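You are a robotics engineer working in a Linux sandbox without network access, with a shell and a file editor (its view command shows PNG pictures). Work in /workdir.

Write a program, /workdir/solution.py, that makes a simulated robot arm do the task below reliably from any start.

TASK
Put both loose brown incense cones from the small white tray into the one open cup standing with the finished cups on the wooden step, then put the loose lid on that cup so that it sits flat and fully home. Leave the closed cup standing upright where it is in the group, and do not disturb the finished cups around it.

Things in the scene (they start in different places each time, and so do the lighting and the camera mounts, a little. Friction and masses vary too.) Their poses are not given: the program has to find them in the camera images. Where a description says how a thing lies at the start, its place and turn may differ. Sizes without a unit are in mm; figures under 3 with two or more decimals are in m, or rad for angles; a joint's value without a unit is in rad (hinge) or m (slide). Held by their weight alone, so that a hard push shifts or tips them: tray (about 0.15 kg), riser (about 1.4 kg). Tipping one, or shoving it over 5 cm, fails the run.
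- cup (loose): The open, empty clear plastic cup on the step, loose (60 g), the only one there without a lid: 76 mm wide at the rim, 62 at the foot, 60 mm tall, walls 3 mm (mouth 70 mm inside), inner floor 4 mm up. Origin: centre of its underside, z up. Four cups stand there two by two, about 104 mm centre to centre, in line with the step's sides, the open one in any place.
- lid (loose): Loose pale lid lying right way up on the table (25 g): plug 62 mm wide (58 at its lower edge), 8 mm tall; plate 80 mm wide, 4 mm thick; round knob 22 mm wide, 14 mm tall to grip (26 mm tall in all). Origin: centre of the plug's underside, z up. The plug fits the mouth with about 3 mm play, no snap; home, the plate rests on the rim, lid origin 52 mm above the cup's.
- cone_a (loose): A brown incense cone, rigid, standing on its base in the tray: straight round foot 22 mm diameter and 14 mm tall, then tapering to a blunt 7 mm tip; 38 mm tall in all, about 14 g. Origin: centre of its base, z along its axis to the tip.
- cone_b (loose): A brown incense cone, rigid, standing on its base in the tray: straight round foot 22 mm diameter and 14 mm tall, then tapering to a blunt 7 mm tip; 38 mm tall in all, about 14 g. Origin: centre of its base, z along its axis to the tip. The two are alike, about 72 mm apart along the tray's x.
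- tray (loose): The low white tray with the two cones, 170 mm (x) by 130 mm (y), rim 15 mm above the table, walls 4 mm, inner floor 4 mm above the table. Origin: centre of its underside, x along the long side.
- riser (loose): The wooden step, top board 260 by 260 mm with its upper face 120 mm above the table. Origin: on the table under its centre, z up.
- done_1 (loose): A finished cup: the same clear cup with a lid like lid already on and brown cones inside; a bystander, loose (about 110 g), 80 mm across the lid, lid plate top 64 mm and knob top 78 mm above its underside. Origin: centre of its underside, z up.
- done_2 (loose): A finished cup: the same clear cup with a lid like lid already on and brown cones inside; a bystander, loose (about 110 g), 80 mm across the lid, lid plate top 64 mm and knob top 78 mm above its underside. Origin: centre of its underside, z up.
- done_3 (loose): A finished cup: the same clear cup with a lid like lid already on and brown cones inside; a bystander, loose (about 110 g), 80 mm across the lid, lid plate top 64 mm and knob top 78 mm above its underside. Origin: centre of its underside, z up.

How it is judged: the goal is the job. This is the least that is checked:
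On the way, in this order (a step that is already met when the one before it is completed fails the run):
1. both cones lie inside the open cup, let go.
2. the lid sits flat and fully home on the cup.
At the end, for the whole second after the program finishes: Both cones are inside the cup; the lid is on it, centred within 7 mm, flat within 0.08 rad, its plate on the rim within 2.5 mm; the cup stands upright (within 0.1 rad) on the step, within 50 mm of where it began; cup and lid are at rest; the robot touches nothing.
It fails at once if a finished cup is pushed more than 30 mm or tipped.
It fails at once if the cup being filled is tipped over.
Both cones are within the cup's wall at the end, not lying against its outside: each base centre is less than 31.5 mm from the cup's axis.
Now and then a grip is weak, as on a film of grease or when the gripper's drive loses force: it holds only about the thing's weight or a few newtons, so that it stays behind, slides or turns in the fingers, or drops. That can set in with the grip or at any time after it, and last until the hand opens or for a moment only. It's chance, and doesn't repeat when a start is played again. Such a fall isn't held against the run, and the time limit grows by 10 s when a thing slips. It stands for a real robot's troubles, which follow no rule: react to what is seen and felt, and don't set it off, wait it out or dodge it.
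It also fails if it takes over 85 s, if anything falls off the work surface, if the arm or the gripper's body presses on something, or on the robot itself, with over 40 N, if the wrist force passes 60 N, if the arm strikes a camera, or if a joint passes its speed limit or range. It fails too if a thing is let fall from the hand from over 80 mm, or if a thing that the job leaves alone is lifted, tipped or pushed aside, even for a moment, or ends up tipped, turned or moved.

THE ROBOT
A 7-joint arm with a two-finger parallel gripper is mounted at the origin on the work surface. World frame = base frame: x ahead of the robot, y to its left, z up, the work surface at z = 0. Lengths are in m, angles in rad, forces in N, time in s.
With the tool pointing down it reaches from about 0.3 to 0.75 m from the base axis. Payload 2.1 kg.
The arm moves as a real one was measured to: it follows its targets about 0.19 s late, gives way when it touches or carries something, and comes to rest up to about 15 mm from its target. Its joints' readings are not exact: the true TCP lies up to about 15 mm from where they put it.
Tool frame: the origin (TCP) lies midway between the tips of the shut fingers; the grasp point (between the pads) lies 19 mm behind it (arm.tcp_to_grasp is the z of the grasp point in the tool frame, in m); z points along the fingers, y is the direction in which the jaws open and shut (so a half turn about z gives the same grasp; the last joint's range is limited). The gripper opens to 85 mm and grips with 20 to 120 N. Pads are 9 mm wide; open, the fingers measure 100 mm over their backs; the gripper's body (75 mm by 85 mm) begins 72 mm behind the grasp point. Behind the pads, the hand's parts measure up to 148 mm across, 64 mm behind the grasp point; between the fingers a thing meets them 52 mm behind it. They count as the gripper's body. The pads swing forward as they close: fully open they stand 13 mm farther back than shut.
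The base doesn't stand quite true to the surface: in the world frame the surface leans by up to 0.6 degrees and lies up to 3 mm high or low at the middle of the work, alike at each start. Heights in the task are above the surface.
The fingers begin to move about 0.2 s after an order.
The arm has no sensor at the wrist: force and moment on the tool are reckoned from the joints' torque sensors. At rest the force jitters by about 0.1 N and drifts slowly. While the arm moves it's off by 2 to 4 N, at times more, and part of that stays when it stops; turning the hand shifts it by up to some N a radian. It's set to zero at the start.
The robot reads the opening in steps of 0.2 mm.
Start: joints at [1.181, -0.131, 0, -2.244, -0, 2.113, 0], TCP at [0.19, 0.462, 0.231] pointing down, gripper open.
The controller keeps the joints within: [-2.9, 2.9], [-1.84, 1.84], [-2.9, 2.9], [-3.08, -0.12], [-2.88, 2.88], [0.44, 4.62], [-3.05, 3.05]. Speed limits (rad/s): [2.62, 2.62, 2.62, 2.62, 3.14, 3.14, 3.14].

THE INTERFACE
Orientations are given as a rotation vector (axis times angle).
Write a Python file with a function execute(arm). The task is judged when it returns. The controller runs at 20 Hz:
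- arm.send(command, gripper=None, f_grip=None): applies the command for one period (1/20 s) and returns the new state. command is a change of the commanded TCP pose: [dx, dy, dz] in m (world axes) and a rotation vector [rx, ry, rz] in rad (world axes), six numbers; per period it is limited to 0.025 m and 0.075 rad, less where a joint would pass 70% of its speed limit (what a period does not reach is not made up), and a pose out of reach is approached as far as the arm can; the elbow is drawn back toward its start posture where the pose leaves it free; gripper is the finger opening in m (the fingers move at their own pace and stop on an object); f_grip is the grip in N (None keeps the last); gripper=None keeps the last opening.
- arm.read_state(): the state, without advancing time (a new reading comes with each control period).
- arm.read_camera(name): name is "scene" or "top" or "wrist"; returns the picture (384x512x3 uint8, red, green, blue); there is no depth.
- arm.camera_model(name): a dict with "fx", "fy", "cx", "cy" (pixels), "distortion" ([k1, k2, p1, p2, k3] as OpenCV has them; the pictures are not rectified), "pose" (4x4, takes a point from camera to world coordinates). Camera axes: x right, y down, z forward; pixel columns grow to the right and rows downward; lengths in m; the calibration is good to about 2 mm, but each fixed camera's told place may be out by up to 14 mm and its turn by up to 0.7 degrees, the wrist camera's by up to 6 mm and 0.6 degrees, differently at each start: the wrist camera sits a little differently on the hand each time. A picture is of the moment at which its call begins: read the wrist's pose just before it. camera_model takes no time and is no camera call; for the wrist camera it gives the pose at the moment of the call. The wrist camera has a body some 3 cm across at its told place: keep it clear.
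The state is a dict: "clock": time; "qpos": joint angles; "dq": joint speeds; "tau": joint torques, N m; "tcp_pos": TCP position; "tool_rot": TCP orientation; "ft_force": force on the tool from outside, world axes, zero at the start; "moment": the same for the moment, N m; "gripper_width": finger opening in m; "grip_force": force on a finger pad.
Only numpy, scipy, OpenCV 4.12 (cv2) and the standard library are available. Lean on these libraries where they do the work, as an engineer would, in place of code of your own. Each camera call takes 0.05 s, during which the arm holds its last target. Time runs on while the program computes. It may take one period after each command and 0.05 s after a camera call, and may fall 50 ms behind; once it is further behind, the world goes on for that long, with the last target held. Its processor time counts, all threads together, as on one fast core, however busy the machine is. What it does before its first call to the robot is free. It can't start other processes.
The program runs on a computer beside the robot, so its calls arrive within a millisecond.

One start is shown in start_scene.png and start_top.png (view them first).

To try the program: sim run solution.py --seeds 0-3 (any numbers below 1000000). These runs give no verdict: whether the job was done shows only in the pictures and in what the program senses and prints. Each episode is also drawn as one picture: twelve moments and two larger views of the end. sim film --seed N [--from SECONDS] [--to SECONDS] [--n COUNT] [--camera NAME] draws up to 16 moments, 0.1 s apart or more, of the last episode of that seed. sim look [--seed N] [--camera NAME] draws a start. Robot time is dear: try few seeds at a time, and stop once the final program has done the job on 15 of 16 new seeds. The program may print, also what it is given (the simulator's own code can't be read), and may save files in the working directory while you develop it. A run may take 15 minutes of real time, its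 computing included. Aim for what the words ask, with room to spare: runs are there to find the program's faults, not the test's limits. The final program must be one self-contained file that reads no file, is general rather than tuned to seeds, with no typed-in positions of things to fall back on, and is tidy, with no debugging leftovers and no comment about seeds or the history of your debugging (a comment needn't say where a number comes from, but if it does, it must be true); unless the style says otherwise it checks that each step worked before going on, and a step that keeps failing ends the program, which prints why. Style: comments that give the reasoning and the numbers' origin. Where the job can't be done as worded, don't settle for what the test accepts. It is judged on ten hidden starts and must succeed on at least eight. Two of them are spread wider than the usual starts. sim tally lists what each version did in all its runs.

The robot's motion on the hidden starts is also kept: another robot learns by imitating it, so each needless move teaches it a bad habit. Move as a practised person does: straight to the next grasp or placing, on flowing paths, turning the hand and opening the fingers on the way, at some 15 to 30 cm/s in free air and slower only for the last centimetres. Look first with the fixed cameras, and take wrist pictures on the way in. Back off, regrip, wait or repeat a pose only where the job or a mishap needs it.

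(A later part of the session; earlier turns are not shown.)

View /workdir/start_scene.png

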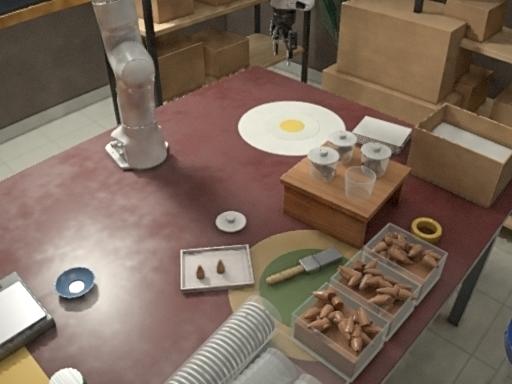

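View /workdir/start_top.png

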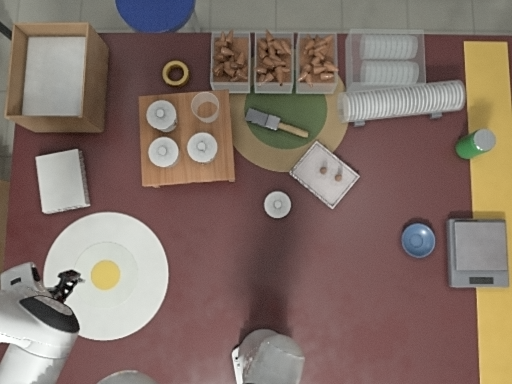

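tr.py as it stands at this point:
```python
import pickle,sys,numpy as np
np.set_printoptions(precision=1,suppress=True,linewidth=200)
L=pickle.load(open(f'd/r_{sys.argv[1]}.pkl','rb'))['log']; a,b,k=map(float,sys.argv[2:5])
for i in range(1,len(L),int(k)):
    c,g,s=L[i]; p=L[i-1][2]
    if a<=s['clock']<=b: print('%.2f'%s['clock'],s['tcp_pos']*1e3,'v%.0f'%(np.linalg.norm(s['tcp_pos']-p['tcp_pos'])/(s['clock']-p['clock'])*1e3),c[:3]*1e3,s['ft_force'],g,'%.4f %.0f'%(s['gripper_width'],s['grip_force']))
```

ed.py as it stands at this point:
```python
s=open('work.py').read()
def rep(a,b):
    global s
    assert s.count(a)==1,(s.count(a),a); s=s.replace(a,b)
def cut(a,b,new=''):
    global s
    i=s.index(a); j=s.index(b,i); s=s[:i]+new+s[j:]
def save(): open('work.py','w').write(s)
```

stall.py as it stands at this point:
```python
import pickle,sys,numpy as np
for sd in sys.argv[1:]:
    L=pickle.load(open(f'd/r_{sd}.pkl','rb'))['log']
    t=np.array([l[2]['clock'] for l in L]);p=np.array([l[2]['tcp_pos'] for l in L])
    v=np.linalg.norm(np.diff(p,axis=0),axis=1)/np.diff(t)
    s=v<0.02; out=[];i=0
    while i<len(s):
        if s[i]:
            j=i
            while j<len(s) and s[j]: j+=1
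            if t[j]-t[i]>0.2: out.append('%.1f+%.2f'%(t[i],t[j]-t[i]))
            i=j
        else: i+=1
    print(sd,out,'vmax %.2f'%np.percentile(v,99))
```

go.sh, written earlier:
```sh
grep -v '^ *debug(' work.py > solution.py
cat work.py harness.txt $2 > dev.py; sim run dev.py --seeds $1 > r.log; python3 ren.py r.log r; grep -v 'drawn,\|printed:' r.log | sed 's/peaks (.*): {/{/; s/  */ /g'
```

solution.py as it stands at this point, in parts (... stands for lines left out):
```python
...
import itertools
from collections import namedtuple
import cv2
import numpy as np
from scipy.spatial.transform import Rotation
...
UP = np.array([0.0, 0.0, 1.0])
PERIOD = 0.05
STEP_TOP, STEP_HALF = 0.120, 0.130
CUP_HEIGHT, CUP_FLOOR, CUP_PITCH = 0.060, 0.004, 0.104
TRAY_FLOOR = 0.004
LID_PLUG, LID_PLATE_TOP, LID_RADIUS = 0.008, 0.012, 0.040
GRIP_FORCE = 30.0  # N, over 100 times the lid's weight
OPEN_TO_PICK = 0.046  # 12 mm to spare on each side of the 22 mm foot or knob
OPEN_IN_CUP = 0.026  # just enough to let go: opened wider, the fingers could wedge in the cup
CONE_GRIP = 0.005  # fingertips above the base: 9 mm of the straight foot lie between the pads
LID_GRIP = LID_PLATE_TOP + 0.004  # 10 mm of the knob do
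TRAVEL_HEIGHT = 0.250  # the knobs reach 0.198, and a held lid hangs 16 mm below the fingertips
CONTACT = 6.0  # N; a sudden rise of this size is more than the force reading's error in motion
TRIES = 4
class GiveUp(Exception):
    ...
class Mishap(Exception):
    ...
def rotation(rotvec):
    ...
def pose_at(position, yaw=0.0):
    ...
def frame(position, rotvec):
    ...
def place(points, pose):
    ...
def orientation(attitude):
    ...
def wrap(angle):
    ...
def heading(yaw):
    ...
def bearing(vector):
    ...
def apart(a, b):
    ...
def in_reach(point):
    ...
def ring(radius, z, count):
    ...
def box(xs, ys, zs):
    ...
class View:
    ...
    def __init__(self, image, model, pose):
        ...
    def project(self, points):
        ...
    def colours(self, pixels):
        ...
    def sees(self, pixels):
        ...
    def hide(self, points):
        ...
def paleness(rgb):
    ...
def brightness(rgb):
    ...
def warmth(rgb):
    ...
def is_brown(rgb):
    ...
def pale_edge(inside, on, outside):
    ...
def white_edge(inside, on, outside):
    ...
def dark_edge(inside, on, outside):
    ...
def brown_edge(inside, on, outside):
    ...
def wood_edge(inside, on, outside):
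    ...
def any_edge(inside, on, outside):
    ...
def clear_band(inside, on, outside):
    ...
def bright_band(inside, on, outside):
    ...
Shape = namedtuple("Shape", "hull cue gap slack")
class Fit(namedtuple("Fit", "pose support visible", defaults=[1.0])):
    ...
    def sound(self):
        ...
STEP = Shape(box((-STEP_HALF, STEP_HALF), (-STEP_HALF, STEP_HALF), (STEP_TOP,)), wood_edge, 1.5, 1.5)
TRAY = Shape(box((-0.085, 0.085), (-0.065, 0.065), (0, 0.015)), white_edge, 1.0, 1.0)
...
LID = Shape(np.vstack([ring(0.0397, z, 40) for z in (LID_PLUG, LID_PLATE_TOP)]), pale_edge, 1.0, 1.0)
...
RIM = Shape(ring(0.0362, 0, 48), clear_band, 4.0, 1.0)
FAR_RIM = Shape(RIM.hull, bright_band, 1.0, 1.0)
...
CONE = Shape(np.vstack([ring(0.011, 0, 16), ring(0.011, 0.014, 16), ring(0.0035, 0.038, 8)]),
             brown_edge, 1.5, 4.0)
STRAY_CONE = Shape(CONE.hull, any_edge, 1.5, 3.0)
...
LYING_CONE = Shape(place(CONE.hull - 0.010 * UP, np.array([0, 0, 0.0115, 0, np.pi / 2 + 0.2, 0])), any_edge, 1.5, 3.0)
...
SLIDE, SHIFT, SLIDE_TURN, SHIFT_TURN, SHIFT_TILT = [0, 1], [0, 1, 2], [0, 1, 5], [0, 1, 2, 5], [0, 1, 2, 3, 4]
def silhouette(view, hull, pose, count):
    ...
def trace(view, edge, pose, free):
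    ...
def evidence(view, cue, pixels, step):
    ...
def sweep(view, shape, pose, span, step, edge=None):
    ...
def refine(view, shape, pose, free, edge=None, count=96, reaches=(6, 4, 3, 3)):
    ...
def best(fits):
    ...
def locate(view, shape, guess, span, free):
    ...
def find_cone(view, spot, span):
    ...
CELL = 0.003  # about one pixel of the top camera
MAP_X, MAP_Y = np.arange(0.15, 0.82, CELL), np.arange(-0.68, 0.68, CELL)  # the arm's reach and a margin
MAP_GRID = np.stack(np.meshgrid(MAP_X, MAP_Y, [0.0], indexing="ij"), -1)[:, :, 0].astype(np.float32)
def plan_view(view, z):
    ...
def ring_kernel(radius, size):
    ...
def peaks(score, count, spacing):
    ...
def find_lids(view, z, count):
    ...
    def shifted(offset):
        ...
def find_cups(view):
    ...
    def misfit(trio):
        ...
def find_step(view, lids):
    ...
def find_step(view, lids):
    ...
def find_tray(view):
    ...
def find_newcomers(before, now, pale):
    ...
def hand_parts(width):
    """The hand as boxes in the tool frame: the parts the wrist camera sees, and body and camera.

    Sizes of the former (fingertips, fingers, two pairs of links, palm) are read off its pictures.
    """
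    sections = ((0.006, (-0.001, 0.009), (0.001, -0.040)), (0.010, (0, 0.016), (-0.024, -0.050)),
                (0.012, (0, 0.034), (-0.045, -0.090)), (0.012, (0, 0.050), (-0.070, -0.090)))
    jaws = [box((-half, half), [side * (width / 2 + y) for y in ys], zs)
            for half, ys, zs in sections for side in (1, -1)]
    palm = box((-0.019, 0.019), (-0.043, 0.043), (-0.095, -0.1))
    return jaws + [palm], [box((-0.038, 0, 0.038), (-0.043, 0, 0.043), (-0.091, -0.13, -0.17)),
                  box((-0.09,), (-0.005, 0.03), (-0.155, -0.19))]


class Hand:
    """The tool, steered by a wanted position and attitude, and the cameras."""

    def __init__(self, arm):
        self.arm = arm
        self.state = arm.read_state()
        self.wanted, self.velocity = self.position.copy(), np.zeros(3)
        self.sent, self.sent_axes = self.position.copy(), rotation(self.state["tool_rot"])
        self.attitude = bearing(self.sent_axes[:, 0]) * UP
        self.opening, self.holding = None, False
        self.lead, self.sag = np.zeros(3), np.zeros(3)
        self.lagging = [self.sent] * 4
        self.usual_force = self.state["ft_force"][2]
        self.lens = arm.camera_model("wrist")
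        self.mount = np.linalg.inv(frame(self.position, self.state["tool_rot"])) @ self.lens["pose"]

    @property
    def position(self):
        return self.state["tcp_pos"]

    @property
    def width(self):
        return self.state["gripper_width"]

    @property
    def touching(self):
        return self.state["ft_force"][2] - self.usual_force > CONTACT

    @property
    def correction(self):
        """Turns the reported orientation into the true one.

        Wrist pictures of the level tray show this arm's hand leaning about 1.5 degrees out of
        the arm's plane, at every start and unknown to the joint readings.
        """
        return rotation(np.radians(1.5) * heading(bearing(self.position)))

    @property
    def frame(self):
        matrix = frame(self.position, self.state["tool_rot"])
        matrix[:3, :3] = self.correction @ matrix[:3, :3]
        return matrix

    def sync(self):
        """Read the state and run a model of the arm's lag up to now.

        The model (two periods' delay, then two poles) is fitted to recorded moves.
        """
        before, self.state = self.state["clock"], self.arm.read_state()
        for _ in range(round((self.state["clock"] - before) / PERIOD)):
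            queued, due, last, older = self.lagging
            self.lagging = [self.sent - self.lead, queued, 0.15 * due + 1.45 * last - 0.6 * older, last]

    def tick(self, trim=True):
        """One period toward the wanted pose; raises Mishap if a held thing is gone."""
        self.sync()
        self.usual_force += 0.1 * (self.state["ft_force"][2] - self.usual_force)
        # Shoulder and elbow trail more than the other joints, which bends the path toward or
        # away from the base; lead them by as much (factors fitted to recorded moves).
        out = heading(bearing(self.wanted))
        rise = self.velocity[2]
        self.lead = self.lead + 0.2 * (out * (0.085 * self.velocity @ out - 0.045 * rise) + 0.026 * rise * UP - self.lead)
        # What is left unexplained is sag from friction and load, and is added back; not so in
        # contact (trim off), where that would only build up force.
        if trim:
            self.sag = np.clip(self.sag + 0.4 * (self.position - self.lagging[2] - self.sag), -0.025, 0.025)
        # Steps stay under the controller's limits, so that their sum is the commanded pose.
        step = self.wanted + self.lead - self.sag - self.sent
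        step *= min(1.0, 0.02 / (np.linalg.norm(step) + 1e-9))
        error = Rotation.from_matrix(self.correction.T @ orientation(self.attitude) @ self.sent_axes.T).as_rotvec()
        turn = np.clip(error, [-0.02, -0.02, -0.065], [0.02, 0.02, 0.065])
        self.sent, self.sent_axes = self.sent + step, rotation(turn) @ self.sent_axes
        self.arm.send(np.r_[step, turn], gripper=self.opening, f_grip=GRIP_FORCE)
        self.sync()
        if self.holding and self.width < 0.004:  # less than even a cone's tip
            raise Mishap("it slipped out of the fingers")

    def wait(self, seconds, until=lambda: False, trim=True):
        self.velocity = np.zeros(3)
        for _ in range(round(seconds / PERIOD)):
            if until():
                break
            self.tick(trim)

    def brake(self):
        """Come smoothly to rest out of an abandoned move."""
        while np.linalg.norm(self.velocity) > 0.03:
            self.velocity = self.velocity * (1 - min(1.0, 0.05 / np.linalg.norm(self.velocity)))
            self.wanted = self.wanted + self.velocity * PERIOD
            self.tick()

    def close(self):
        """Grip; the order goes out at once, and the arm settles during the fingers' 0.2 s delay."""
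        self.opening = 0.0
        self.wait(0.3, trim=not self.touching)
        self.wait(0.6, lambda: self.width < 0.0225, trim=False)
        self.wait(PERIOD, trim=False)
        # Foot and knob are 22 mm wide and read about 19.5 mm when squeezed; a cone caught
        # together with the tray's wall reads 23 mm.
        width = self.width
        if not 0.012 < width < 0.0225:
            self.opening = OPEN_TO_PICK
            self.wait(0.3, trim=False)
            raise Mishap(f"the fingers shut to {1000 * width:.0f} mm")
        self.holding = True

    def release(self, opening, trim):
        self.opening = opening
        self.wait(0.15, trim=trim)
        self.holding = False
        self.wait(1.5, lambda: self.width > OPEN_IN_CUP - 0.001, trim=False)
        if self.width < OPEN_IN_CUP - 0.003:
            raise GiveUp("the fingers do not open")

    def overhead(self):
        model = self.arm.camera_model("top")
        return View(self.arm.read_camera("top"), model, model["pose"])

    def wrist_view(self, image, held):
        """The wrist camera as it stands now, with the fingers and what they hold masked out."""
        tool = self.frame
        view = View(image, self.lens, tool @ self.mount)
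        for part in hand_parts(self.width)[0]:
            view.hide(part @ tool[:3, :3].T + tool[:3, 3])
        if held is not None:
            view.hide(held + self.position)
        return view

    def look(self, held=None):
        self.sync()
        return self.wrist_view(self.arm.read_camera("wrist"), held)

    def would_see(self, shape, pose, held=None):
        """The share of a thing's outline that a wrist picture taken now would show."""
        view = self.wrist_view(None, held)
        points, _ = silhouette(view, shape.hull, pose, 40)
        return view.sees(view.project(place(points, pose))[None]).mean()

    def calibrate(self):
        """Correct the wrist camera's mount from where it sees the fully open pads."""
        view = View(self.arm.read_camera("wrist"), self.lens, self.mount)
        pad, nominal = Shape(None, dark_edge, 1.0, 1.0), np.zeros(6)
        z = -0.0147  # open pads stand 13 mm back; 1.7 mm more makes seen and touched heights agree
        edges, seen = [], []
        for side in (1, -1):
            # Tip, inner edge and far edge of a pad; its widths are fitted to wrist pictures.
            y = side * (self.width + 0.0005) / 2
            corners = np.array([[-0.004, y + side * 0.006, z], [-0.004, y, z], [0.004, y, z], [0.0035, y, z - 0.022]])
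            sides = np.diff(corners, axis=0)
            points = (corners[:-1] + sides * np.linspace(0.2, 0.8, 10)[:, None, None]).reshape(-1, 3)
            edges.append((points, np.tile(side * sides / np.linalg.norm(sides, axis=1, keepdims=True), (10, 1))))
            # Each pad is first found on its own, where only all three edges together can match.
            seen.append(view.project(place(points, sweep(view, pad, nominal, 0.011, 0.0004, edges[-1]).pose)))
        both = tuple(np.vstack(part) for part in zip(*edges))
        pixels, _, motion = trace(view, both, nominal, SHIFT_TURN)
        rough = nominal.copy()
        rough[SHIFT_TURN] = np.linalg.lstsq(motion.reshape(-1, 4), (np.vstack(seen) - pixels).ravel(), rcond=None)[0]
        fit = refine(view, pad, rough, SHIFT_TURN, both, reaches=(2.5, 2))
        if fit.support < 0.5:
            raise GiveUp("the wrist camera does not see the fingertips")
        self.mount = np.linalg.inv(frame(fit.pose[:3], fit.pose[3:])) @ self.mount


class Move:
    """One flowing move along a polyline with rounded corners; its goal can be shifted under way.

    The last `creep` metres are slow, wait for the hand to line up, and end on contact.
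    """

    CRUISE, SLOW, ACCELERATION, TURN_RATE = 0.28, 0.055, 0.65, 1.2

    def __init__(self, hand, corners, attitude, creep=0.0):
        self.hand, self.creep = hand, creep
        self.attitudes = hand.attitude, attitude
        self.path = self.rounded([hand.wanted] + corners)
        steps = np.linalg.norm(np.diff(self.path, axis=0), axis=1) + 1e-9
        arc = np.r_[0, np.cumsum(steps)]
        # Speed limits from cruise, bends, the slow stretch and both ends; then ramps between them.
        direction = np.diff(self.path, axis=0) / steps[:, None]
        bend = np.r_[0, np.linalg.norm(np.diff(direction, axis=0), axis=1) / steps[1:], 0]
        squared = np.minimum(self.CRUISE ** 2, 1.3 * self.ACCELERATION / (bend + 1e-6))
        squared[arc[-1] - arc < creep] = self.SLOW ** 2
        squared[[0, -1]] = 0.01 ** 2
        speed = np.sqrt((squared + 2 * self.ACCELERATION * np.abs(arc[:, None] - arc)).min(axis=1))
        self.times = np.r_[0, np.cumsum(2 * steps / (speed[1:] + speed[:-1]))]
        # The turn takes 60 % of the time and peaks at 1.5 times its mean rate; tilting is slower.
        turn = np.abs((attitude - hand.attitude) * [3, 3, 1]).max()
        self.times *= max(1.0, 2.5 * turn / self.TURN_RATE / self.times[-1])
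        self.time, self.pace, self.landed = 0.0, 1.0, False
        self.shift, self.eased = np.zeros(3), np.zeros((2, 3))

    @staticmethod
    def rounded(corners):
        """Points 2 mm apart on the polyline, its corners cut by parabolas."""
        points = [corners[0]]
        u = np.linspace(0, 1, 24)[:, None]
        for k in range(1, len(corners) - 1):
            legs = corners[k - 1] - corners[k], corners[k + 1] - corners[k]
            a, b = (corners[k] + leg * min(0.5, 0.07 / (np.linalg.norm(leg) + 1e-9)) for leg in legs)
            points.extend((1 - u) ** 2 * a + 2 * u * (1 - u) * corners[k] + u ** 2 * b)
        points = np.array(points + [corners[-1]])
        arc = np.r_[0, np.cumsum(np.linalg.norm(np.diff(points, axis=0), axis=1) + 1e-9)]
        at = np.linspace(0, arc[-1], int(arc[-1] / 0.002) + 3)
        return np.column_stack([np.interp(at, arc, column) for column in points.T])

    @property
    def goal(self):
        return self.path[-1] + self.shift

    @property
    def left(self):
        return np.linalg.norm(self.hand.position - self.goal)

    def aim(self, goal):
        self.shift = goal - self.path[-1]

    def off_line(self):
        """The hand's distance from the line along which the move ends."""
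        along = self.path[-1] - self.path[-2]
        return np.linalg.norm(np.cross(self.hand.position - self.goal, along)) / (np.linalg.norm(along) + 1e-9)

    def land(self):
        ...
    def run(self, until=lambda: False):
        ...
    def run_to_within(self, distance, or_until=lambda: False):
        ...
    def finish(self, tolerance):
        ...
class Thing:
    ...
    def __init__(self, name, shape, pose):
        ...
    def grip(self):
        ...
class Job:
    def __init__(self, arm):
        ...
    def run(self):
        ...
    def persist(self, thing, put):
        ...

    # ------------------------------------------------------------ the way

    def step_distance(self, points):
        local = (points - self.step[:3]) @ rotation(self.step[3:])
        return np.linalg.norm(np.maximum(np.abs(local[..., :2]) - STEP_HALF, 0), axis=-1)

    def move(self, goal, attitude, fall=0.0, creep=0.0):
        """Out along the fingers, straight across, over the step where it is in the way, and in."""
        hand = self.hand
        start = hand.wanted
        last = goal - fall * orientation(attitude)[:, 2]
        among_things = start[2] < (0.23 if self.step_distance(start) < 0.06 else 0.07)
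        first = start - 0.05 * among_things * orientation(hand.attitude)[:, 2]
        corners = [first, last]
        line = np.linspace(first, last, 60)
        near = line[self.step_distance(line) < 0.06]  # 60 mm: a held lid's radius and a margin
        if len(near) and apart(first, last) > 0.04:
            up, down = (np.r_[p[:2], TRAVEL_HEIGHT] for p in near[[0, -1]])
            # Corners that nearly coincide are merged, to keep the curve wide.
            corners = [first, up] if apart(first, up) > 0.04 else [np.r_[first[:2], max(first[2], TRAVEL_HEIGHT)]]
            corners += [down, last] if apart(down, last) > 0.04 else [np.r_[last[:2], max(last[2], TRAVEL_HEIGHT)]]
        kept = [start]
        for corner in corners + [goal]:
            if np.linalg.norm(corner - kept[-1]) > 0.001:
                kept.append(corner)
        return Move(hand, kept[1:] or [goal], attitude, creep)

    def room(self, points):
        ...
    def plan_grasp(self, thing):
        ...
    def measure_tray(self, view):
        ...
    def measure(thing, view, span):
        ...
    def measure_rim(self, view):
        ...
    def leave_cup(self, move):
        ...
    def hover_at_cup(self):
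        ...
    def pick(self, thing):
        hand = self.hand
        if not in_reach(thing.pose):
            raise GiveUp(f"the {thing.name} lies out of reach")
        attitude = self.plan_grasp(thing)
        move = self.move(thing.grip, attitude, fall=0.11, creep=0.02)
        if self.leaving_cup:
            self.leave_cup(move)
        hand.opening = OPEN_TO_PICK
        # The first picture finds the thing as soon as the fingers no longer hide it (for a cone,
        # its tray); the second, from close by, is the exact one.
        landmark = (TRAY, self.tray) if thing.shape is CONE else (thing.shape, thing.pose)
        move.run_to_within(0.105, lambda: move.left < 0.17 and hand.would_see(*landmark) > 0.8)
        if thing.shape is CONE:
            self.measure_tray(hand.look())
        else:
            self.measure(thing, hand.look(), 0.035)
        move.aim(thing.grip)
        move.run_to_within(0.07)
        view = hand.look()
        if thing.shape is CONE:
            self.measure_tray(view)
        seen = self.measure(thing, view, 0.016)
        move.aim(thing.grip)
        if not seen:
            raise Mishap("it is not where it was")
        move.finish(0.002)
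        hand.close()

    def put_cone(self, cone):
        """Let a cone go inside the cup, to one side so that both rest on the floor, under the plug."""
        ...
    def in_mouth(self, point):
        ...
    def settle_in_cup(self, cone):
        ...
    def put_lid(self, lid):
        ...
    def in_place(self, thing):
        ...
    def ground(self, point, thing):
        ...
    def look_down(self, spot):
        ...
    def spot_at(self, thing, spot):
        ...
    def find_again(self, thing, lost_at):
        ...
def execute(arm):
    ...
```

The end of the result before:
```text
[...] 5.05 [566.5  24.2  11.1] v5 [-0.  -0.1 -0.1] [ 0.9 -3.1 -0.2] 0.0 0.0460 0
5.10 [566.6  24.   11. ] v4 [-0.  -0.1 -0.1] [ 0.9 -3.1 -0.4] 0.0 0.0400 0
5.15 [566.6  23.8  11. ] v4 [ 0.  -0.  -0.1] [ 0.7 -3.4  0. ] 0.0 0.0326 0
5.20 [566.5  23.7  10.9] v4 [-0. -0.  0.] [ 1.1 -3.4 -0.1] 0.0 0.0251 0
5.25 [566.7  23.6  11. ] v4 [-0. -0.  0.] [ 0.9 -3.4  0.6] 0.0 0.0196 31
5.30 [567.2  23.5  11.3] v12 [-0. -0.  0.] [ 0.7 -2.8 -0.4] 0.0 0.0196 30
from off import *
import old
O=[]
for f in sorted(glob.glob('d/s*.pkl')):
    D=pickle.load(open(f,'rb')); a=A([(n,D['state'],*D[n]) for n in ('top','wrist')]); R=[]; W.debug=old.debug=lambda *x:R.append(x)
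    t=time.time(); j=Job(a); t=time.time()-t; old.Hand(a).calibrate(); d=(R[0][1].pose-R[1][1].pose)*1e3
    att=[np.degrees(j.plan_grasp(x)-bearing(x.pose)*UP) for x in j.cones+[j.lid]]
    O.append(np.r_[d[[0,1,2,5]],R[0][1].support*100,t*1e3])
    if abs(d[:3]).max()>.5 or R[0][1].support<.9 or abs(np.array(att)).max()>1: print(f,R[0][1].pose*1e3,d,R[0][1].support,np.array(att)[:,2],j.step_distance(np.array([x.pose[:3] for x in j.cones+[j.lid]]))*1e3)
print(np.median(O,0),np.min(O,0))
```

```bash
cd /workdir && cat > t23.py <<'E'
import numpy as np
def run(k,T,db,e0,slow=1.0):
    # 1-D: backlash (friction) of full width db in front of the lag; starts at the wrong side of it
    sent=0;sag=0;m=[0]*4;x=[0.]*4;b=0;out=[];prev=0
    for i in range(40):
        pos=x[2]; sag+=0.4*(pos-m[2]-sag)
        e=e0-pos; v=(pos-prev)/.05; prev=pos
        push=k*np.clip(e-T*v,0,4) if e>0 else k*np.clip(e-T*v,-4,0)
        sent=e0+push-sag if i else 0
        m=[sent,m[0],.15*m[1]+1.45*m[2]-.6*m[3],m[2]]
        b=min(max(b,sent-db),sent)
        a=.15*slow
        x=[b,x[0],a*x[1]+(1.6-a)*x[2]-.6*x[3],x[2]]
        out.append(e0-x[2])
    o=np.array(out); return np.argmax(abs(o)<2)*.05,np.argmax(abs(o)<1)*.05,round(o.min(),1),round(abs(o[-10:]).max(),1)
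for k,T in((0,0),(.5,0),(1,0),(1,.25),(1.5,.25),(1.5,.4),(2,.4)):
    print(k,T,[run(k,T,db,e) for db,e in((7,3.8),(7,2.5),(0,3.8),(3,3))])
E
python3 t23.py; python3 tr.py 135 10.0 12.1 2;  python3 tr.py 101 3.8 5.3 2; python3 tr.py 8 9.4 11.4 2
```

```text
0 0 [(np.float64(0.8), np.float64(0.9), np.float64(-0.4), np.float64(0.2)), (np.float64(1.0), np.float64(1.1500000000000001), np.float64(-0.3), np.float64(0.3)), (np.float64(0.25), np.float64(0.30000000000000004), np.float64(-0.4), np.float64(0.0)), (np.float64(0.5), np.float64(0.65), np.float64(-0.4), np.float64(0.2))]
0.5 0 [(np.float64(0.6000000000000001), np.float64(0.65), np.float64(-1.3), np.float64(0.9)), (np.float64(0.7000000000000001), np.float64(0.8), np.float64(-0.7), np.float64(0.5)), (np.float64(0.2), np.float64(0.25), np.float64(-1.5), np.float64(0.1)), (np.float64(0.30000000000000004), np.float64(0.5), np.float64(-0.5), np.float64(0.4))]
1 0 [(np.float64(0.45), np.float64(0.55), np.float64(-1.9), np.float64(0.7)), (np.float64(0.55), np.float64(0.65), np.float64(-1.4), np.float64(1.1)), (np.float64(0.2), np.float64(0.25), np.float64(-2.7), np.float64(0.6)), (np.float64(0.2), np.float64(0.30000000000000004), np.float64(-0.3), np.float64(0.0))]
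1 0.25 [(np.float64(0.5), np.float64(0.55), np.float64(-0.6), np.float64(0.4)), (np.float64(0.55), np.float64(0.65), np.float64(-0.4), np.float64(0.1)), (np.float64(0.2), np.float64(0.25), np.float64(-1.9), np.float64(1.9)), (np.float64(0.2), np.float64(0.30000000000000004), np.float64(-0.3), np.float64(0.0))]
1.5 0.25 [(np.float64(0.30000000000000004), np.float64(0.7000000000000001), np.float64(-0.3), np.float64(0.2)), (np.float64(0.45), np.float64(0.55), np.float64(-0.9), np.float64(0.6)), (np.float64(0.2), np.float64(0.2), np.float64(-3.0), np.float64(3.0)), (np.float64(0.2), np.float64(0.25), np.float64(-2.6), np.float64(2.5))]
1.5 0.4 [(np.float64(0.30000000000000004), np.float64(0.75), np.float64(-0.7), np.float64(0.5)), (np.float64(0.45), np.float64(0.55), np.float64(-0.6), np.float64(0.4)), (np.float64(0.2), np.float64(0.2), np.float64(-3.0), np.float64(3.1)), (np.float64(0.2), np.float64(0.25), np.float64(-2.4), np.float64(2.4))]
2 0.4 [(np.float64(0.25), np.float64(0.30000000000000004), np.float64(-2.8), np.float64(2.6)), (np.float64(0.4), np.float64(0.55), np.float64(-3.2), np.float64(3.2)), (np.float64(0.2), np.float64(0.2), np.float64(-4.1), np.float64(4.1)), (np.float64(0.2), np.float64(0.2), np.float64(-3.5), np.float64(3.5))]
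10.00 [543.7  38.6  72.7] v237 [-0.5  0.2 -7.7] [ 1.6  1.8 -3.5] 0.046 0.0460 0
10.15 [543.3  38.5  48.2] v132 [-0.9  0.4 -4.1] [ 2.8  1.5 -2.3] 0.046 0.0460 0
10.25 [543.5  39.7  39.1] v82 [-1.   0.2 -2.2] [ 2.3  1.8 -0.8] 0.046 0.0460 0
10.35 [543.2  40.9  33.1] v55 [-0.6  0.1 -2.6] [ 2.1  1.9 -2.5] 0.046 0.0460 0
10.45 [542.4  41.6  28.9] v42 [-0.2  0.1 -2.9] [ 2.4  1.5 -2.4] 0.046 0.0460 0
10.55 [541.5  42.   24.9] v41 [ 0.   0.1 -2.2] [ 1.3  2.3 -0.8] 0.046 0.0460 0
10.65 [540.8  42.2  20.5] v46 [-0.1  0.  -0.2] [ 1.9  2.  -1.3] 0.046 0.0460 0
10.75 [540.2  42.3  16.2] v40 [ 0.1  0.  -0.3] [ 1.2  1.5 -1.1] 0.046 0.0460 0
10.85 [539.9  42.4  13.4] v24 [ 0.3  0.  -0.1] [ 2.1  0.1 -1.7] 0.046 0.0460 0
10.95 [539.9  42.5  12.3] v8 [ 0.4 -0.  -0. ] [ 2.2  0.7 -1.6] 0.046 0.0460 0
11.05 [540.   42.7  12.2] v2 [ 0.4 -0.  -0. ] [ 1.8  0.8 -1.1] 0.046 0.0460 0
11.15 [540.1  42.8  12.1] v1 [ 0.5 -0.   0. ] [ 2.2  0.9 -1.4] 0.046 0.0460 0
11.25 [540.2  42.8  12.1] v1 [ 0.5 -0.   0.1] [ 2.3  0.6 -1.8] 0.046 0.0460 0
11.35 [540.2  42.8  12.1] v0 [ 0.5 -0.   0.1] [ 2.4  0.4 -1.7] 0.046 0.0460 0
11.45 [540.3  42.8  12.1] v1 [ 0.5 -0.   0.1] [ 2.1  0.6 -1.8] 0.046 0.0460 0
11.55 [540.7  42.8  12.4] v7 [ 0.4 -0.   0. ] [ 2.4  1.2 -1.2] 0.046 0.0460 0
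11.65 [541.6  42.9  12.9] v10 [ 0.2 -0.1 -0.1] [ 2.3  1.2 -0.7] 0.0 0.0460 0
11.75 [542.5  43.   13.2] v9 [ 0.1 -0.1 -0.2] [ 2.9  1.5 -1.2] 0.0 0.0460 0
11.85 [543.1  43.   13.2] v5 [ 0.  -0.1 -0.1] [ 3.   1.6 -1.7] 0.0 0.0400 0
11.95 [543.3  43.   12.8] v4 [-0. -0.  0.] [ 2.6  1.7 -1.6] 0.0 0.0251 0
12.05 [544.3  43.   13.2] v16 [-0. -0.  0.] [ 2.7  1.7 -1.6] 0.0 0.0194 30
3.85 [ 558.8 -258.4   57.3] v175 [-0.6 -0.3 -5.2] [ 3.8 -3.2 -0.5] 0.046 0.0460 0
3.95 [ 557.6 -259.2   41.8] v144 [-0.6  0.  -2. ] [ 4.8 -1.6 -1.2] 0.046 0.0460 0
4.05 [ 557.1 -259.4   31.2] v94 [-0.2  0.1 -2. ] [ 3.4 -0.4 -1.8] 0.046 0.0460 0
4.15 [ 557.1 -259.1   25.3] v49 [-0.  -0.1 -2.3] [ 4.1 -1.4  0.3] 0.046 0.0460 0
4.25 [ 557.6 -258.7   22.3] v27 [-0.1 -0.3 -2.4] [ 4.4 -2.5  0.5] 0.046 0.0460 0
4.35 [ 558.2 -258.4   19.8] v26 [-0.4 -0.2 -0.3] [ 4.3 -1.4  1.2] 0.046 0.0460 0
4.45 [ 558.4 -258.2   16.8] v29 [-0.2 -0.2 -0.3] [ 4.6 -1.5 -0.6] 0.046 0.0460 0
4.55 [ 558.4 -258.2   14.5] v21 [-0.  -0.3 -0.2] [ 4.1 -1.3 -0.5] 0.046 0.0460 0
4.65 [ 558.4 -258.2   13.1] v11 [ 0.1 -0.3 -0.1] [ 5.5 -1.8 -0.1] 0.046 0.0460 0
4.75 [ 558.4 -258.5   12.7] v5 [ 0.1 -0.3 -0. ] [ 5.  -1.6  0.3] 0.046 0.0460 0
4.85 [ 558.5 -259.1   12.6] v7 [ 0.1 -0.2 -0. ] [ 4.6 -1.  -0.1] 0.046 0.0460 0
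4.95 [ 558.6 -259.8   12.6] v7 [ 0.1 -0.1 -0. ] [ 4.9 -0.7 -0.2] 0.0 0.0460 0
5.05 [ 558.8 -260.4   12.7] v6 [ 0.1 -0.  -0. ] [ 4.8 -1.2  0.1] 0.0 0.0460 0
5.15 [ 559.  -260.8   12.7] v4 [ 0. -0. -0.] [ 5.  -1.8  0.3] 0.0 0.0326 0
5.25 [ 559.3 -261.    12.8] v7 [-0.  0.  0.] [ 5.3 -2.   1.4] 0.0 0.0194 31
9.45 [561.7  50.2  35.1] v101 [-0.6  0.4 -2.2] [-3.6  7.3 -0.7] 0.046 0.0460 0
9.55 [561.1  51.   28.7] v55 [-0.3  0.2 -2.6] [-3.   8.1 -2.5] 0.046 0.0460 0
9.65 [560.7  52.2  25.2] v33 [-0.   0.1 -3. ] [-2.6  7.2 -0.5] 0.046 0.0460 0
9.75 [560.4  53.   22.2] v32 [-0.1 -0.1 -1.9] [-1.5  6.3 -0.6] 0.046 0.0460 0
9.85 [560.   53.4  18.4] v41 [-0.1 -0.1 -0.4] [-2.1  6.5  0.5] 0.046 0.0460 0
9.95 [559.5  53.3  14.7] v35 [ 0.2  0.  -0.3] [-1.8  7.  -0.2] 0.046 0.0460 0
10.05 [559.3  53.1  12.3] v20 [ 0.3  0.  -0.1] [-3.2  6.4 -0.4] 0.046 0.0460 0
10.15 [559.3  53.1  11.3] v7 [ 0.4  0.  -0. ] [-3.4  6.2 -0.3] 0.046 0.0460 0
10.25 [559.4  53.2  11.2] v2 [ 0.4 -0.  -0. ] [-3.3  6.4  0.5] 0.046 0.0460 0
10.35 [559.4  53.3  11.2] v2 [ 0.4 -0.  -0. ] [-3.1  6.1  0.3] 0.046 0.0460 0
10.45 [559.5  53.4  11.2] v1 [ 0.5 -0.   0. ] [-3.2  6.1  0.3] 0.046 0.0460 0
10.55 [559.5  53.4  11.2] v0 [ 0.5 -0.   0. ] [-3.2  6.1  0.1] 0.046 0.0460 0
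10.65 [559.5  53.4  11.1] v1 [ 0.5 -0.   0. ] [-3.1  6.1  0.6] 0.046 0.0460 0
10.75 [559.7  53.3  11.2] v2 [ 0.5 -0.   0. ] [-2.7  6.1  0.4] 0.046 0.0460 0
10.85 [560.2  53.4  11.5] v8 [ 0.4 -0.  -0. ] [-2.6  5.6  0.2] 0.0 0.0460 0
10.95 [561.1  53.5  11.8] v10 [ 0.2 -0.1 -0.1] [-2.2  5.4  0.3] 0.0 0.0460 0
11.05 [561.9  53.5  11.9] v7 [ 0.1 -0.1 -0.1] [-2.5  5.9  0.7] 0.0 0.0400 0
11.15 [562.3  53.5  11.8] v5 [-0. -0.  0.] [-2.4  6.5 -0.2] 0.0 0.0251 0
11.25 [563.4  53.6  12.2] v16 [-0.3 -0.1  1.6] [-2.   6.9 -0.4] 0.0 0.0196 30
11.35 [563.4  53.6  12. ] v3 [-0.9 -0.1  4.8] [-2.2  6.9 -0.7] 0.0 0.0196 30
```

```bash
cd /workdir && cp work.py v11.py && python3 - <<'E'
from ed import *
rep('''def move(self, goal, attitude, fall=0.0, creep=0.0):
        """Out along the fingers, straight across, over the step where it is in the way, and in."""''','''def move(self, goal, attitude, fall=0.0, creep=0.0, slant=0.0):
        """Out along the fingers, straight across, over the step where it is in the way, and in.

        fall: the length of the way in; slant: how much farther from the base it begins.
        """''')
rep('''last = goal - fall * orientation(attitude)[:, 2]''','''last = goal - fall * orientation(attitude)[:, 2] + slant * heading(bearing(goal))''')
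rep('''        move = self.move(thing.grip, attitude, fall=0.11, creep=0.02)''','''        # Straight down, the elbow would have to reverse just above the table, and stick some
        # 3 mm short; on a slight slant it keeps turning one way.
        move = self.move(thing.grip, attitude, fall=0.11, creep=0.02, slant=0.014)''')
save()
E
bash go.sh 8,112,135 | grep -v 'rim\|tray'; python3 stall.py 8 112 135
```

```text
seed 8: ran (27.26 s, 0.06 s of it while the program computed)
 {'wrist_N': 4.25, 'joint_speed': 0.26}
 250883
 pads [ 2.6 2.3 -1.3 0. 0. 3.8] s1.00/1.00
 thing [562.1 53.8 6.3 0. 0. 0. ] s1.00/1.00
 closed 5.1083 0.0196 30.2008 [ 0.9 -0.1 1. ]
 5.7 s, cone: it slipped out of the fingers
 rank 0.878602 0.878602
 spot [562.1 53.8 6.3] [565.3 56.8 6.3 0. 0. 0. ] s0.77/1.00 False
 thing [565.2 56.4 6.3 0. 0. 0. ] s1.00/1.00
 thing [564.3 56.8 6.3 0. 0. 0. ] s0.85/1.00
 closed 8.3083 0.0196 29.8969 [-1.6 0.1 1.3]
 release 11.3083 0.0214 [-2.1 -0.9 1. ] True
 thing [525.1 13.6 7.4 0. 0. 0. ] s1.00/1.00
 closed 14.5083 0.0194 29.7184 [-1.7 0.2 0.6]
 release 17.6083 0.0194 [-2. -1.1 0.3] True
 thing [ 437. -209.9 4.4 0. 0. 0. ] s1.00/1.00
 thing [ 434.4 -209. 4.7 0. 0. 0. ] s0.99/0.99
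 closed 21.7083 0.0194 29.8661 [-1.1 1.2 0.6]
 held [-1.3 -0.8 15.6] [574.8 216.3 233.7 0. 0. 0. ] s0.65/0.69
 release 25.0083 0.0194 [-1.1 -0.7 1.8] False
 seated [-0. -0.5 -9. ] [572.6 221. 179.1 11.9 -11.4 0. ] s0.88/0.88
 Both cones are in the cup and its lid is home.
seed 112: ran (27.85 s)
 {'wrist_N': 3.5, 'joint_speed': 0.27}
 818488
 pads [-0.1 -2.9 -1.5 0. 0. -8.3] s0.98/1.00
 thing [566. 23.3 5.3 0. 0. 0. ] s1.00/1.00
 closed 5.35 0.0196 30.4401 [ 0.8 -0.1 0.7]
 release 9.0 0.0196 [-1.5 -0.9 0.4] True
 thing [522.9 -18.2 7.1 0. 0. 0. ] s1.00/1.00
 closed 13.7 0.0196 29.8754 [0.9 0.4 1. ]
 release 17.3 0.0192 [-1.6 -1.2 0.6] True
 thing [ 628.5 -229.1 14.5 0. 0. 0. ] s0.76/0.85
 thing [ 627.6 -230.4 3.8 0. 0. 0. ] s1.00/1.00
 closed 21.7 0.0194 30.061 [-2. 2.6 1.7]
 held [-2.9 -1.8 16.8] [523.6 290.1 233.5 0. 0. 0. ] s0.57/0.66
 release 25.6 0.0194 [-0.2 -1.1 1.3] False
 seated [-0.3 -1.5 -8.9] [520.6 293.4 180.9 13.7 -8.6 0. ] s0.85/0.85
 Both cones are in the cup and its lid is home.
seed 135: ran (25.16 s, 0.06 s of it while the program computed)
 {'wrist_N': 3.31, 'joint_speed': 0.26}
 789016
 pads [ 2.4 2.5 5.5 0. 0. -3. ] s1.00/1.00
 thing [597. 72.7 7.8 0. 0. 0. ] s1.00/1.00
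 closed 4.1583 0.0196 29.8507 [-2.7 1. 0.6]
 release 7.2583 0.0196 [-1.5 -0.3 0.1] True
 thing [543.2 42. 7.4 0. 0. 0. ] s1.00/1.00
 closed 11.5083 0.0194 30.01 [0.7 0.5 1. ]
 release 14.6583 0.0194 [-1.8 -1.1 1. ] True
 thing [ 542.9 -292.1 5.6 0. 0. 0. ] s0.96/0.96
 thing [ 539.6 -292.4 5.7 0. 0. 0. ] s1.00/1.00
 closed 19.2083 0.0194 30.0298 [-0.5 2. 1.1]
 held [-1.4 -1.1 17.3] [551.5 249.5 228.4 0. 0. 0. ] s0.69/0.69
 release 22.9083 0.0194 [-0.5 -0.6 1.1] False
 seated [ 0.1 -1.1 -8.1] [549.4 253. 179.3 0.6 10.5 0. ] s0.85/0.85
 Both cones are in the cup and its lid is home.
3 run
8 ['3.9+1.45', '8.1+0.50', '11.4+0.30', '14.3+0.50', '17.6+0.40', '21.5+0.50', '25.1+0.30'] vmax 0.35
112 ['4.2+1.40', '9.0+0.35', '12.5+1.45', '17.4+0.35', '21.4+0.55', '25.6+0.30'] vmax 0.35
135 ['4.0+0.45', '7.3+0.30', '10.3+1.45', '14.7+0.35', '18.9+0.50', '23.0+0.30'] vmax 0.35
```

```bash
cd /workdir && python3 - <<'E'
import pickle,numpy as np
np.set_printoptions(precision=1,suppress=True,linewidth=200)
L=pickle.load(open('d/r_135.pkl','rb'))['log']
cmd=L[0][2]['tcp_pos']+np.cumsum([l[0][:3] for l in L],0)
for i,(c,g,s) in enumerate(L):
    if 9.2<s['clock']<11.6 : print('%.2f'%s['clock'],s['tcp_pos']*1e3,cmd[i]*1e3,(s['qpos']-L[i-1][2]['qpos'])*1e3,c[3:]*1e3,g)
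E
```

```text
9.21 [557.   53.3 133.7] [558.2  46.3  95.7] [-17.   39.2  -3.8 -25.6  -0.   62.4   0. ] [-0.1  0.5 -4. ] 0.046
9.26 [556.2  48.6 121. ] [557.1  44.5  83.5] [-6.8 19.4 -0.7 -9.7  0.  25.6 -0. ] [-0.   0.2 -1.9] 0.046
9.31 [555.7  45.2 109.9] [555.9  43.7  71.8] [-5.2 17.8 -0.  -8.   0.5 23.6  0. ] [-0.   0.2 -0.1] 0.046
9.36 [555.3  42.9  99.6] [554.4  43.6  61.7] [-3.7 16.6 -0.  -7.7  1.4 24.  -0. ] [-0.   0.2 -0. ] 0.046
9.41 [554.8  41.4  89.5] [552.7  43.4  53.1] [-2.4 16.1  0.  -7.9  1.9 24.4 -0. ] [-0.   0.1 -0. ] 0.046
9.46 [553.9  40.3  79.6] [550.9  43.1  46. ] [-1.4 15.9 -0.  -8.   1.9 24.2  0. ] [-0.   0.1 -0. ] 0.046
9.56 [551.1  39.3  60.6] [549.   43.3  39.9] [ -1.5  30.4   1.  -15.4   3.3  44.8  -0. ] [-0.   0.1 -0. ] 0.046
9.61 [549.3  39.1  52.7] [547.4  43.6  35.3] [-0.6 13.   1.1 -5.8  1.1 16.9  0. ] [-0.  0. -0.] 0.046
9.66 [548.   39.2  46.2] [546.2  43.9  32.5] [-0.7 10.8  1.4 -4.7  0.8 14.6 -0. ] [-0.  0. -0.] 0.046
9.71 [546.9  39.5  40.9] [545.2  44.2  30.1] [-1.   8.7  1.9 -4.4  0.6 12.9  0. ] [ 0. -0.  0.] 0.046
9.76 [545.8  39.8  36.5] [544.4  44.4  27.5] [-1.1  6.8  2.  -4.1  0.3 11.  -0. ] [ 0. -0.  0.] 0.046
9.81 [544.8  40.2  33.1] [543.8  44.6  24.8] [-1.2  5.1  2.2 -3.8  0.1  9.   0. ] [ 0. -0.  0.] 0.046
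9.86 [543.9  40.6  30.4] [543.3  44.8  21.9] [-1.3  3.8  2.1 -3.4 -0.   7.7  0. ] [ 0. -0.  0.] 0.046
9.91 [543.2  40.9  28.1] [543.   44.9  19. ] [-1.4  3.   2.1 -3.1  0.   6.8 -0. ] [ 0. -0.  0.] 0.046
9.96 [542.7  41.2  26.1] [542.7  44.9  16. ] [-1.5  2.7  2.1 -2.8 -0.   6.3  0. ] [ 0. -0.  0.] 0.046
10.01 [542.2  41.5  24.2] [542.5  45.   13.9] [-1.6  2.9  2.  -2.4  0.   6.1 -0. ] [ 0. -0.  0.] 0.046
10.06 [541.7  41.6  22.1] [542.3  45.   12.9] [-1.7  3.3  2.  -2.1 -0.   6.1 -0. ] [ 0. -0.  0.] 0.046
10.11 [541.3  41.8  19.9] [542.3  45.   12.7] [-1.7  3.7  2.  -1.7  0.   5.8  0. ] [ 0. -0.  0.] 0.046
10.16 [540.9  41.8  17.8] [542.4  45.1  12.4] [-1.7  3.8  1.8 -1.1  0.   5.  -0. ] [ 0. -0.  0.] 0.046
10.21 [540.6  41.8  16. ] [542.5  45.1  12.1] [-1.7  3.5  1.7 -0.6 -0.   3.9 -0. ] [ 0. -0.  0.] 0.046
10.26 [540.4  41.8  14.6] [542.8  45.1  11.9] [-1.6  3.   1.6 -0.1  0.   2.8 -0. ] [ 0. -0.  0.] 0.046
10.31 [540.3  41.9  13.6] [543.1  45.1  11.8] [-1.5  2.2  1.5 -0.   0.   2.1  0. ] [ 0. -0.  0.] 0.046
10.36 [540.3  41.9  12.9] [543.4  45.1  11.7] [-1.5  1.4  1.4  0.  -0.   1.4 -0. ] [ 0. -0.  0.] 0.046
10.41 [540.3  42.   12.6] [543.7  45.1  11.6] [-1.4  0.7  1.3 -0.  -0.   0.9  0. ] [ 0. -0.  0.] 0.046
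10.46 [540.3  42.1  12.4] [544.   45.1  11.5] [-1.4  0.3  1.3 -0.   0.   0.5 -0. ] [ 0. -0.  0.] 0.046
10.51 [540.4  42.1  12.4] [544.4  45.1  11.5] [-1.3  0.   1.3  0.  -0.   0.3 -0. ] [ 0. -0.  0.] 0.046
10.56 [540.5  42.2  12.4] [544.8  45.   11.4] [-1.3 -0.   1.2 -0.   0.   0.3  0. ] [ 0. -0.  0.] 0.046
10.61 [540.5  42.2  12.4] [545.2  45.   11.4] [-1.3  0.   1.2  0.  -0.   0.2  0. ] [ 0. -0.  0.] 0.046
10.66 [540.6  42.3  12.4] [545.5  44.9  11.4] [-1.3 -0.   1.2  0.  -0.   0.2 -0. ] [ 0. -0.  0.] 0.046
10.71 [540.6  42.3  12.4] [545.9  44.9  11.4] [-1.3  0.   1.2 -0.   0.   0.1  0. ] [ 0. -0.  0.] 0.046
10.76 [540.6  42.3  12.4] [546.3  44.8  11.5] [-1.3 -0.   1.1  0.   0.   0.1 -0. ] [ 0. -0.  0.] 0.046
10.81 [540.6  42.3  12.4] [546.7  44.8  11.5] [-1.3  0.   1.1 -0.  -0.   0.1 -0. ] [ 0. -0.  0.] 0.046
10.86 [540.6  42.3  12.3] [547.2  44.7  11.5] [-1.3  0.   1.1 -0.   0.   0.1  0. ] [-0.  0. -0.] 0.046
10.91 [540.6  42.2  12.3] [547.6  44.7  11.5] [-1.2 -0.   1.1 -0.  -0.   0.1  0. ] [-0.  0. -0.] 0.046
10.96 [540.7  42.2  12.3] [548.   44.7  11.5] [-1.2 -0.   1.1  0.   0.   0.1 -0. ] [-0.  0. -0.] 0.046
11.01 [540.7  42.2  12.3] [548.4  44.6  11.6] [-1.2  0.   1.   0.  -0.   0.1  0. ] [-0.  0. -0.] 0.046
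11.06 [540.7  42.2  12.3] [548.8  44.6  11.6] [-1.2 -0.   1.   0.1  0.   0.   0. ] [-0.  0. -0.] 0.046
11.11 [540.8  42.2  12.4] [549.2  44.5  11.6] [-1.2 -0.   1.   0.2 -0.   0.  -0. ] [-0.  0. -0.] 0.0
11.16 [541.1  42.3  12.5] [549.5  44.5  11.6] [-1.1  0.   1.   0.4  0.   0.  -0. ] [ 0. -0.  0.] 0.0
11.21 [541.4  42.3  12.7] [549.8  44.4  11.5] [-1.1  0.1  1.   0.6 -0.   0.   0. ] [ 0. -0.  0.] 0.0
11.26 [541.7  42.3  12.8] [550.   44.4  11.4] [-1.1  0.2  0.9  0.7  0.  -0.  -0. ] [-0.  0. -0.] 0.0
11.31 [542.1  42.3  12.9] [550.1  44.3  11.3] [-1.1  0.3  0.9  0.9 -0.   0.   0. ] [-0.  0. -0.] 0.0
11.36 [542.5  42.4  13. ] [550.2  44.2  11.2] [-1.   0.4  0.9  0.9  0.  -0.  -0. ] [-0.  0. -0.] 0.0
11.41 [542.8  42.4  12.9] [550.2  44.2  11.2] [-1.   0.5  0.9  0.8  0.   0.   0. ] [-0.  0. -0.] 0.0
11.46 [543.2  42.4  13.1] [550.2  44.2  11.2] [-1.   0.3  0.8  0.8 -0.   0.   0. ] [-0.  0. -0.] 0.0
11.51 [543.9  42.4  13.4] [550.2  44.2  11.2] [-1.   0.3  0.8  1.4 -0.  -0.  -0. ] [-0.  0. -0.] 0.0
11.56 [544.   42.4  13.3] [549.7  44.1  12.5] [-1.   0.5  0.8  0.5  0.   0.  -0. ] [-0.  0. -0.] 0.0
```

```bash
cd /workdir && cp v11.py work.py && python3 - <<'E'
from ed import *
rep('''        self.shift, self.eased = np.zeros(3), np.zeros((2, 3))
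''','''        self.goal, self.shift, self.eased = self.path[-1], np.zeros(3), np.zeros((2, 3))
''')
rep('''    @property
    def goal(self):
        return self.path[-1] + self.shift

''','')
rep('''    def aim(self, goal):
        self.shift = goal - self.path[-1]
''','''    def aim(self, goal, allowance=0.0):
        """Take a new goal; the allowance is added to the orders, against a foreseen error."""
        self.goal, self.shift = goal.copy(), goal + allowance - self.path[-1]
''')
rep('''        move.aim(thing.grip)
        if not seen:
            raise Mishap("it is not where it was")
        move.finish(0.002)
''','''        if not seen:
            raise Mishap("it is not where it was")
        # In recorded descents the elbow creeps on as the hand slows, and then sticks 1 to 4 mm
        # too near the base.  With 2.5 mm of error the 9 mm pads still cover the thing's middle.
        move.aim(thing.grip, 0.0017 * heading(bearing(thing.pose)))
        move.finish(0.0025)
''')
rep('''    return jaws + [palm], [box((-0.038, 0, 0.038), (-0.043, 0, 0.043), (-0.091, -0.13, -0.17)),
                  box((-0.09,), (-0.005, 0.03), (-0.155, -0.19))]''','''    body = box((-0.038, 0, 0.038), (-0.043, 0, 0.043), (-0.091, -0.13, -0.17))
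    camera = box((-0.09,), (-0.005, 0.03), (-0.155, -0.19))
    return jaws + [palm], [body, camera]''')
save()
E
bash go.sh 8,112,135 | grep -v 'rim\|tray'; python3 stall.py 8 112 135
```

```text
seed 8: ran (22.9 s)
 {'wrist_N': 4.35, 'joint_speed': 0.26}
 250883
 pads [ 2.6 2.3 -1.3 0. 0. 3.8] s1.00/1.00
 thing [562.2 53.6 6.3 0. 0. 0. ] s1.00/1.00
 closed 4.0 0.0196 29.7276 [-1.9 0.9 0.6]
 release 7.0 0.0196 [-1.9 -0.8 1.3] True
 thing [525.2 13.8 7. 0. 0. 0. ] s1.00/1.00
 closed 10.2 0.0196 29.6056 [-1.6 0.1 0.6]
 release 13.3 0.0196 [-2. -1. 0.4] True
 thing [ 436.9 -209.5 4.8 0. 0. 0. ] s1.00/1.00
 thing [ 434.7 -208.9 4.6 0. 0. 0. ] s0.97/0.97
 closed 17.35 0.0194 30.1207 [-1.2 1.2 0.6]
 held [ 0.4 -0.1 15.6] [573. 215.5 233.8 0. 0. 0. ] s0.68/0.70
 release 20.65 0.0194 [-1. -0.6 1.2] False
 seated [ 0.3 -0.4 -9.1] [572.8 221. 179.1 9.1 -12.9 0. ] s0.89/0.89
 Both cones are in the cup and its lid is home.
seed 112: ran (25.65 s)
 {'wrist_N': 3.5, 'joint_speed': 0.26}
 818488
 pads [-0.1 -2.9 -1.5 0. 0. -8.3] s0.98/1.00
 thing [566.4 23.5 5.3 0. 0. 0. ] s1.00/1.00
 closed 4.4 0.0196 30.1906 [-3.5 0.8 -0.1]
 release 8.05 0.0196 [-1.5 -0.9 0.5] True
 thing [523.6 -17.9 7.1 0. 0. 0. ] s1.00/1.00
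 closed 11.75 0.0196 30.4202 [-2.7 0.4 0. ]
 release 15.35 0.0196 [-1.6 -1.1 0.5] True
 thing [ 627.9 -229.7 13.6 0. 0. 0. ] s0.75/0.82
 thing [ 627.8 -230.3 4. 0. 0. 0. ] s0.96/0.96
 closed 19.75 0.0196 30.5822 [-0.2 1.8 0.1]
 held [ 0.3 0.2 15.5] [520.1 288. 235.2 0. 0. 0. ] s0.59/0.68
 release 23.4 0.0196 [-0.8 -0.5 1.2] False
 seated [-0.7 -1. -8.9] [520. 293.9 181. 12.7 -12.4 0. ] s0.90/0.90
 Both cones are in the cup and its lid is home.
seed 135: ran (23.95 s)
 {'wrist_N': 3.11, 'joint_speed': 0.26}
 789016
 pads [ 2.4 2.5 5.5 0. 0. -3. ] s1.00/1.00
 thing [597.1 72.9 7.8 0. 0. 0. ] s1.00/1.00
 closed 4.15 0.0196 30.2302 [-1.4 1.2 0. ]
 release 7.25 0.0196 [-1.6 -0.3 0.3] True
 thing [543.5 42.6 7.3 0. 0. 0. ] s1.00/1.00
 closed 10.5 0.0196 30.2646 [-2.9 0.1 0. ]
 release 13.65 0.0196 [-1.9 -1.1 0.9] True
 thing [ 542.2 -292.3 5.3 0. 0. 0. ] s0.77/0.77
 thing [ 539.8 -292.2 5.8 0. 0. 0. ] s0.93/0.93
 closed 18.05 0.0194 30.5661 [-0.9 2.3 0.2]
 held [-0.3 -0.6 17.1] [550.4 248.8 228.7 0. 0. 0. ] s0.69/0.69
 release 21.7 0.0194 [-0.9 -0.6 1. ] False
 seated [-0.2 -0.9 -8. ] [549.2 253.2 179.2 -0.4 9.7 0. ] s0.88/0.88
 Both cones are in the cup and its lid is home.
3 run
8 ['3.9+0.40', '7.0+0.30', '10.0+0.45', '13.3+0.40', '17.1+0.50', '20.6+0.35'] vmax 0.35
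112 ['4.2+0.45', '8.1+0.35', '11.5+0.50', '15.4+0.30', '19.4+0.60', '23.4+0.30'] vmax 0.35
135 ['4.2+0.25', '7.3+0.30', '10.3+0.45', '13.7+0.30', '17.8+0.50', '21.7+0.35'] vmax 0.35
```

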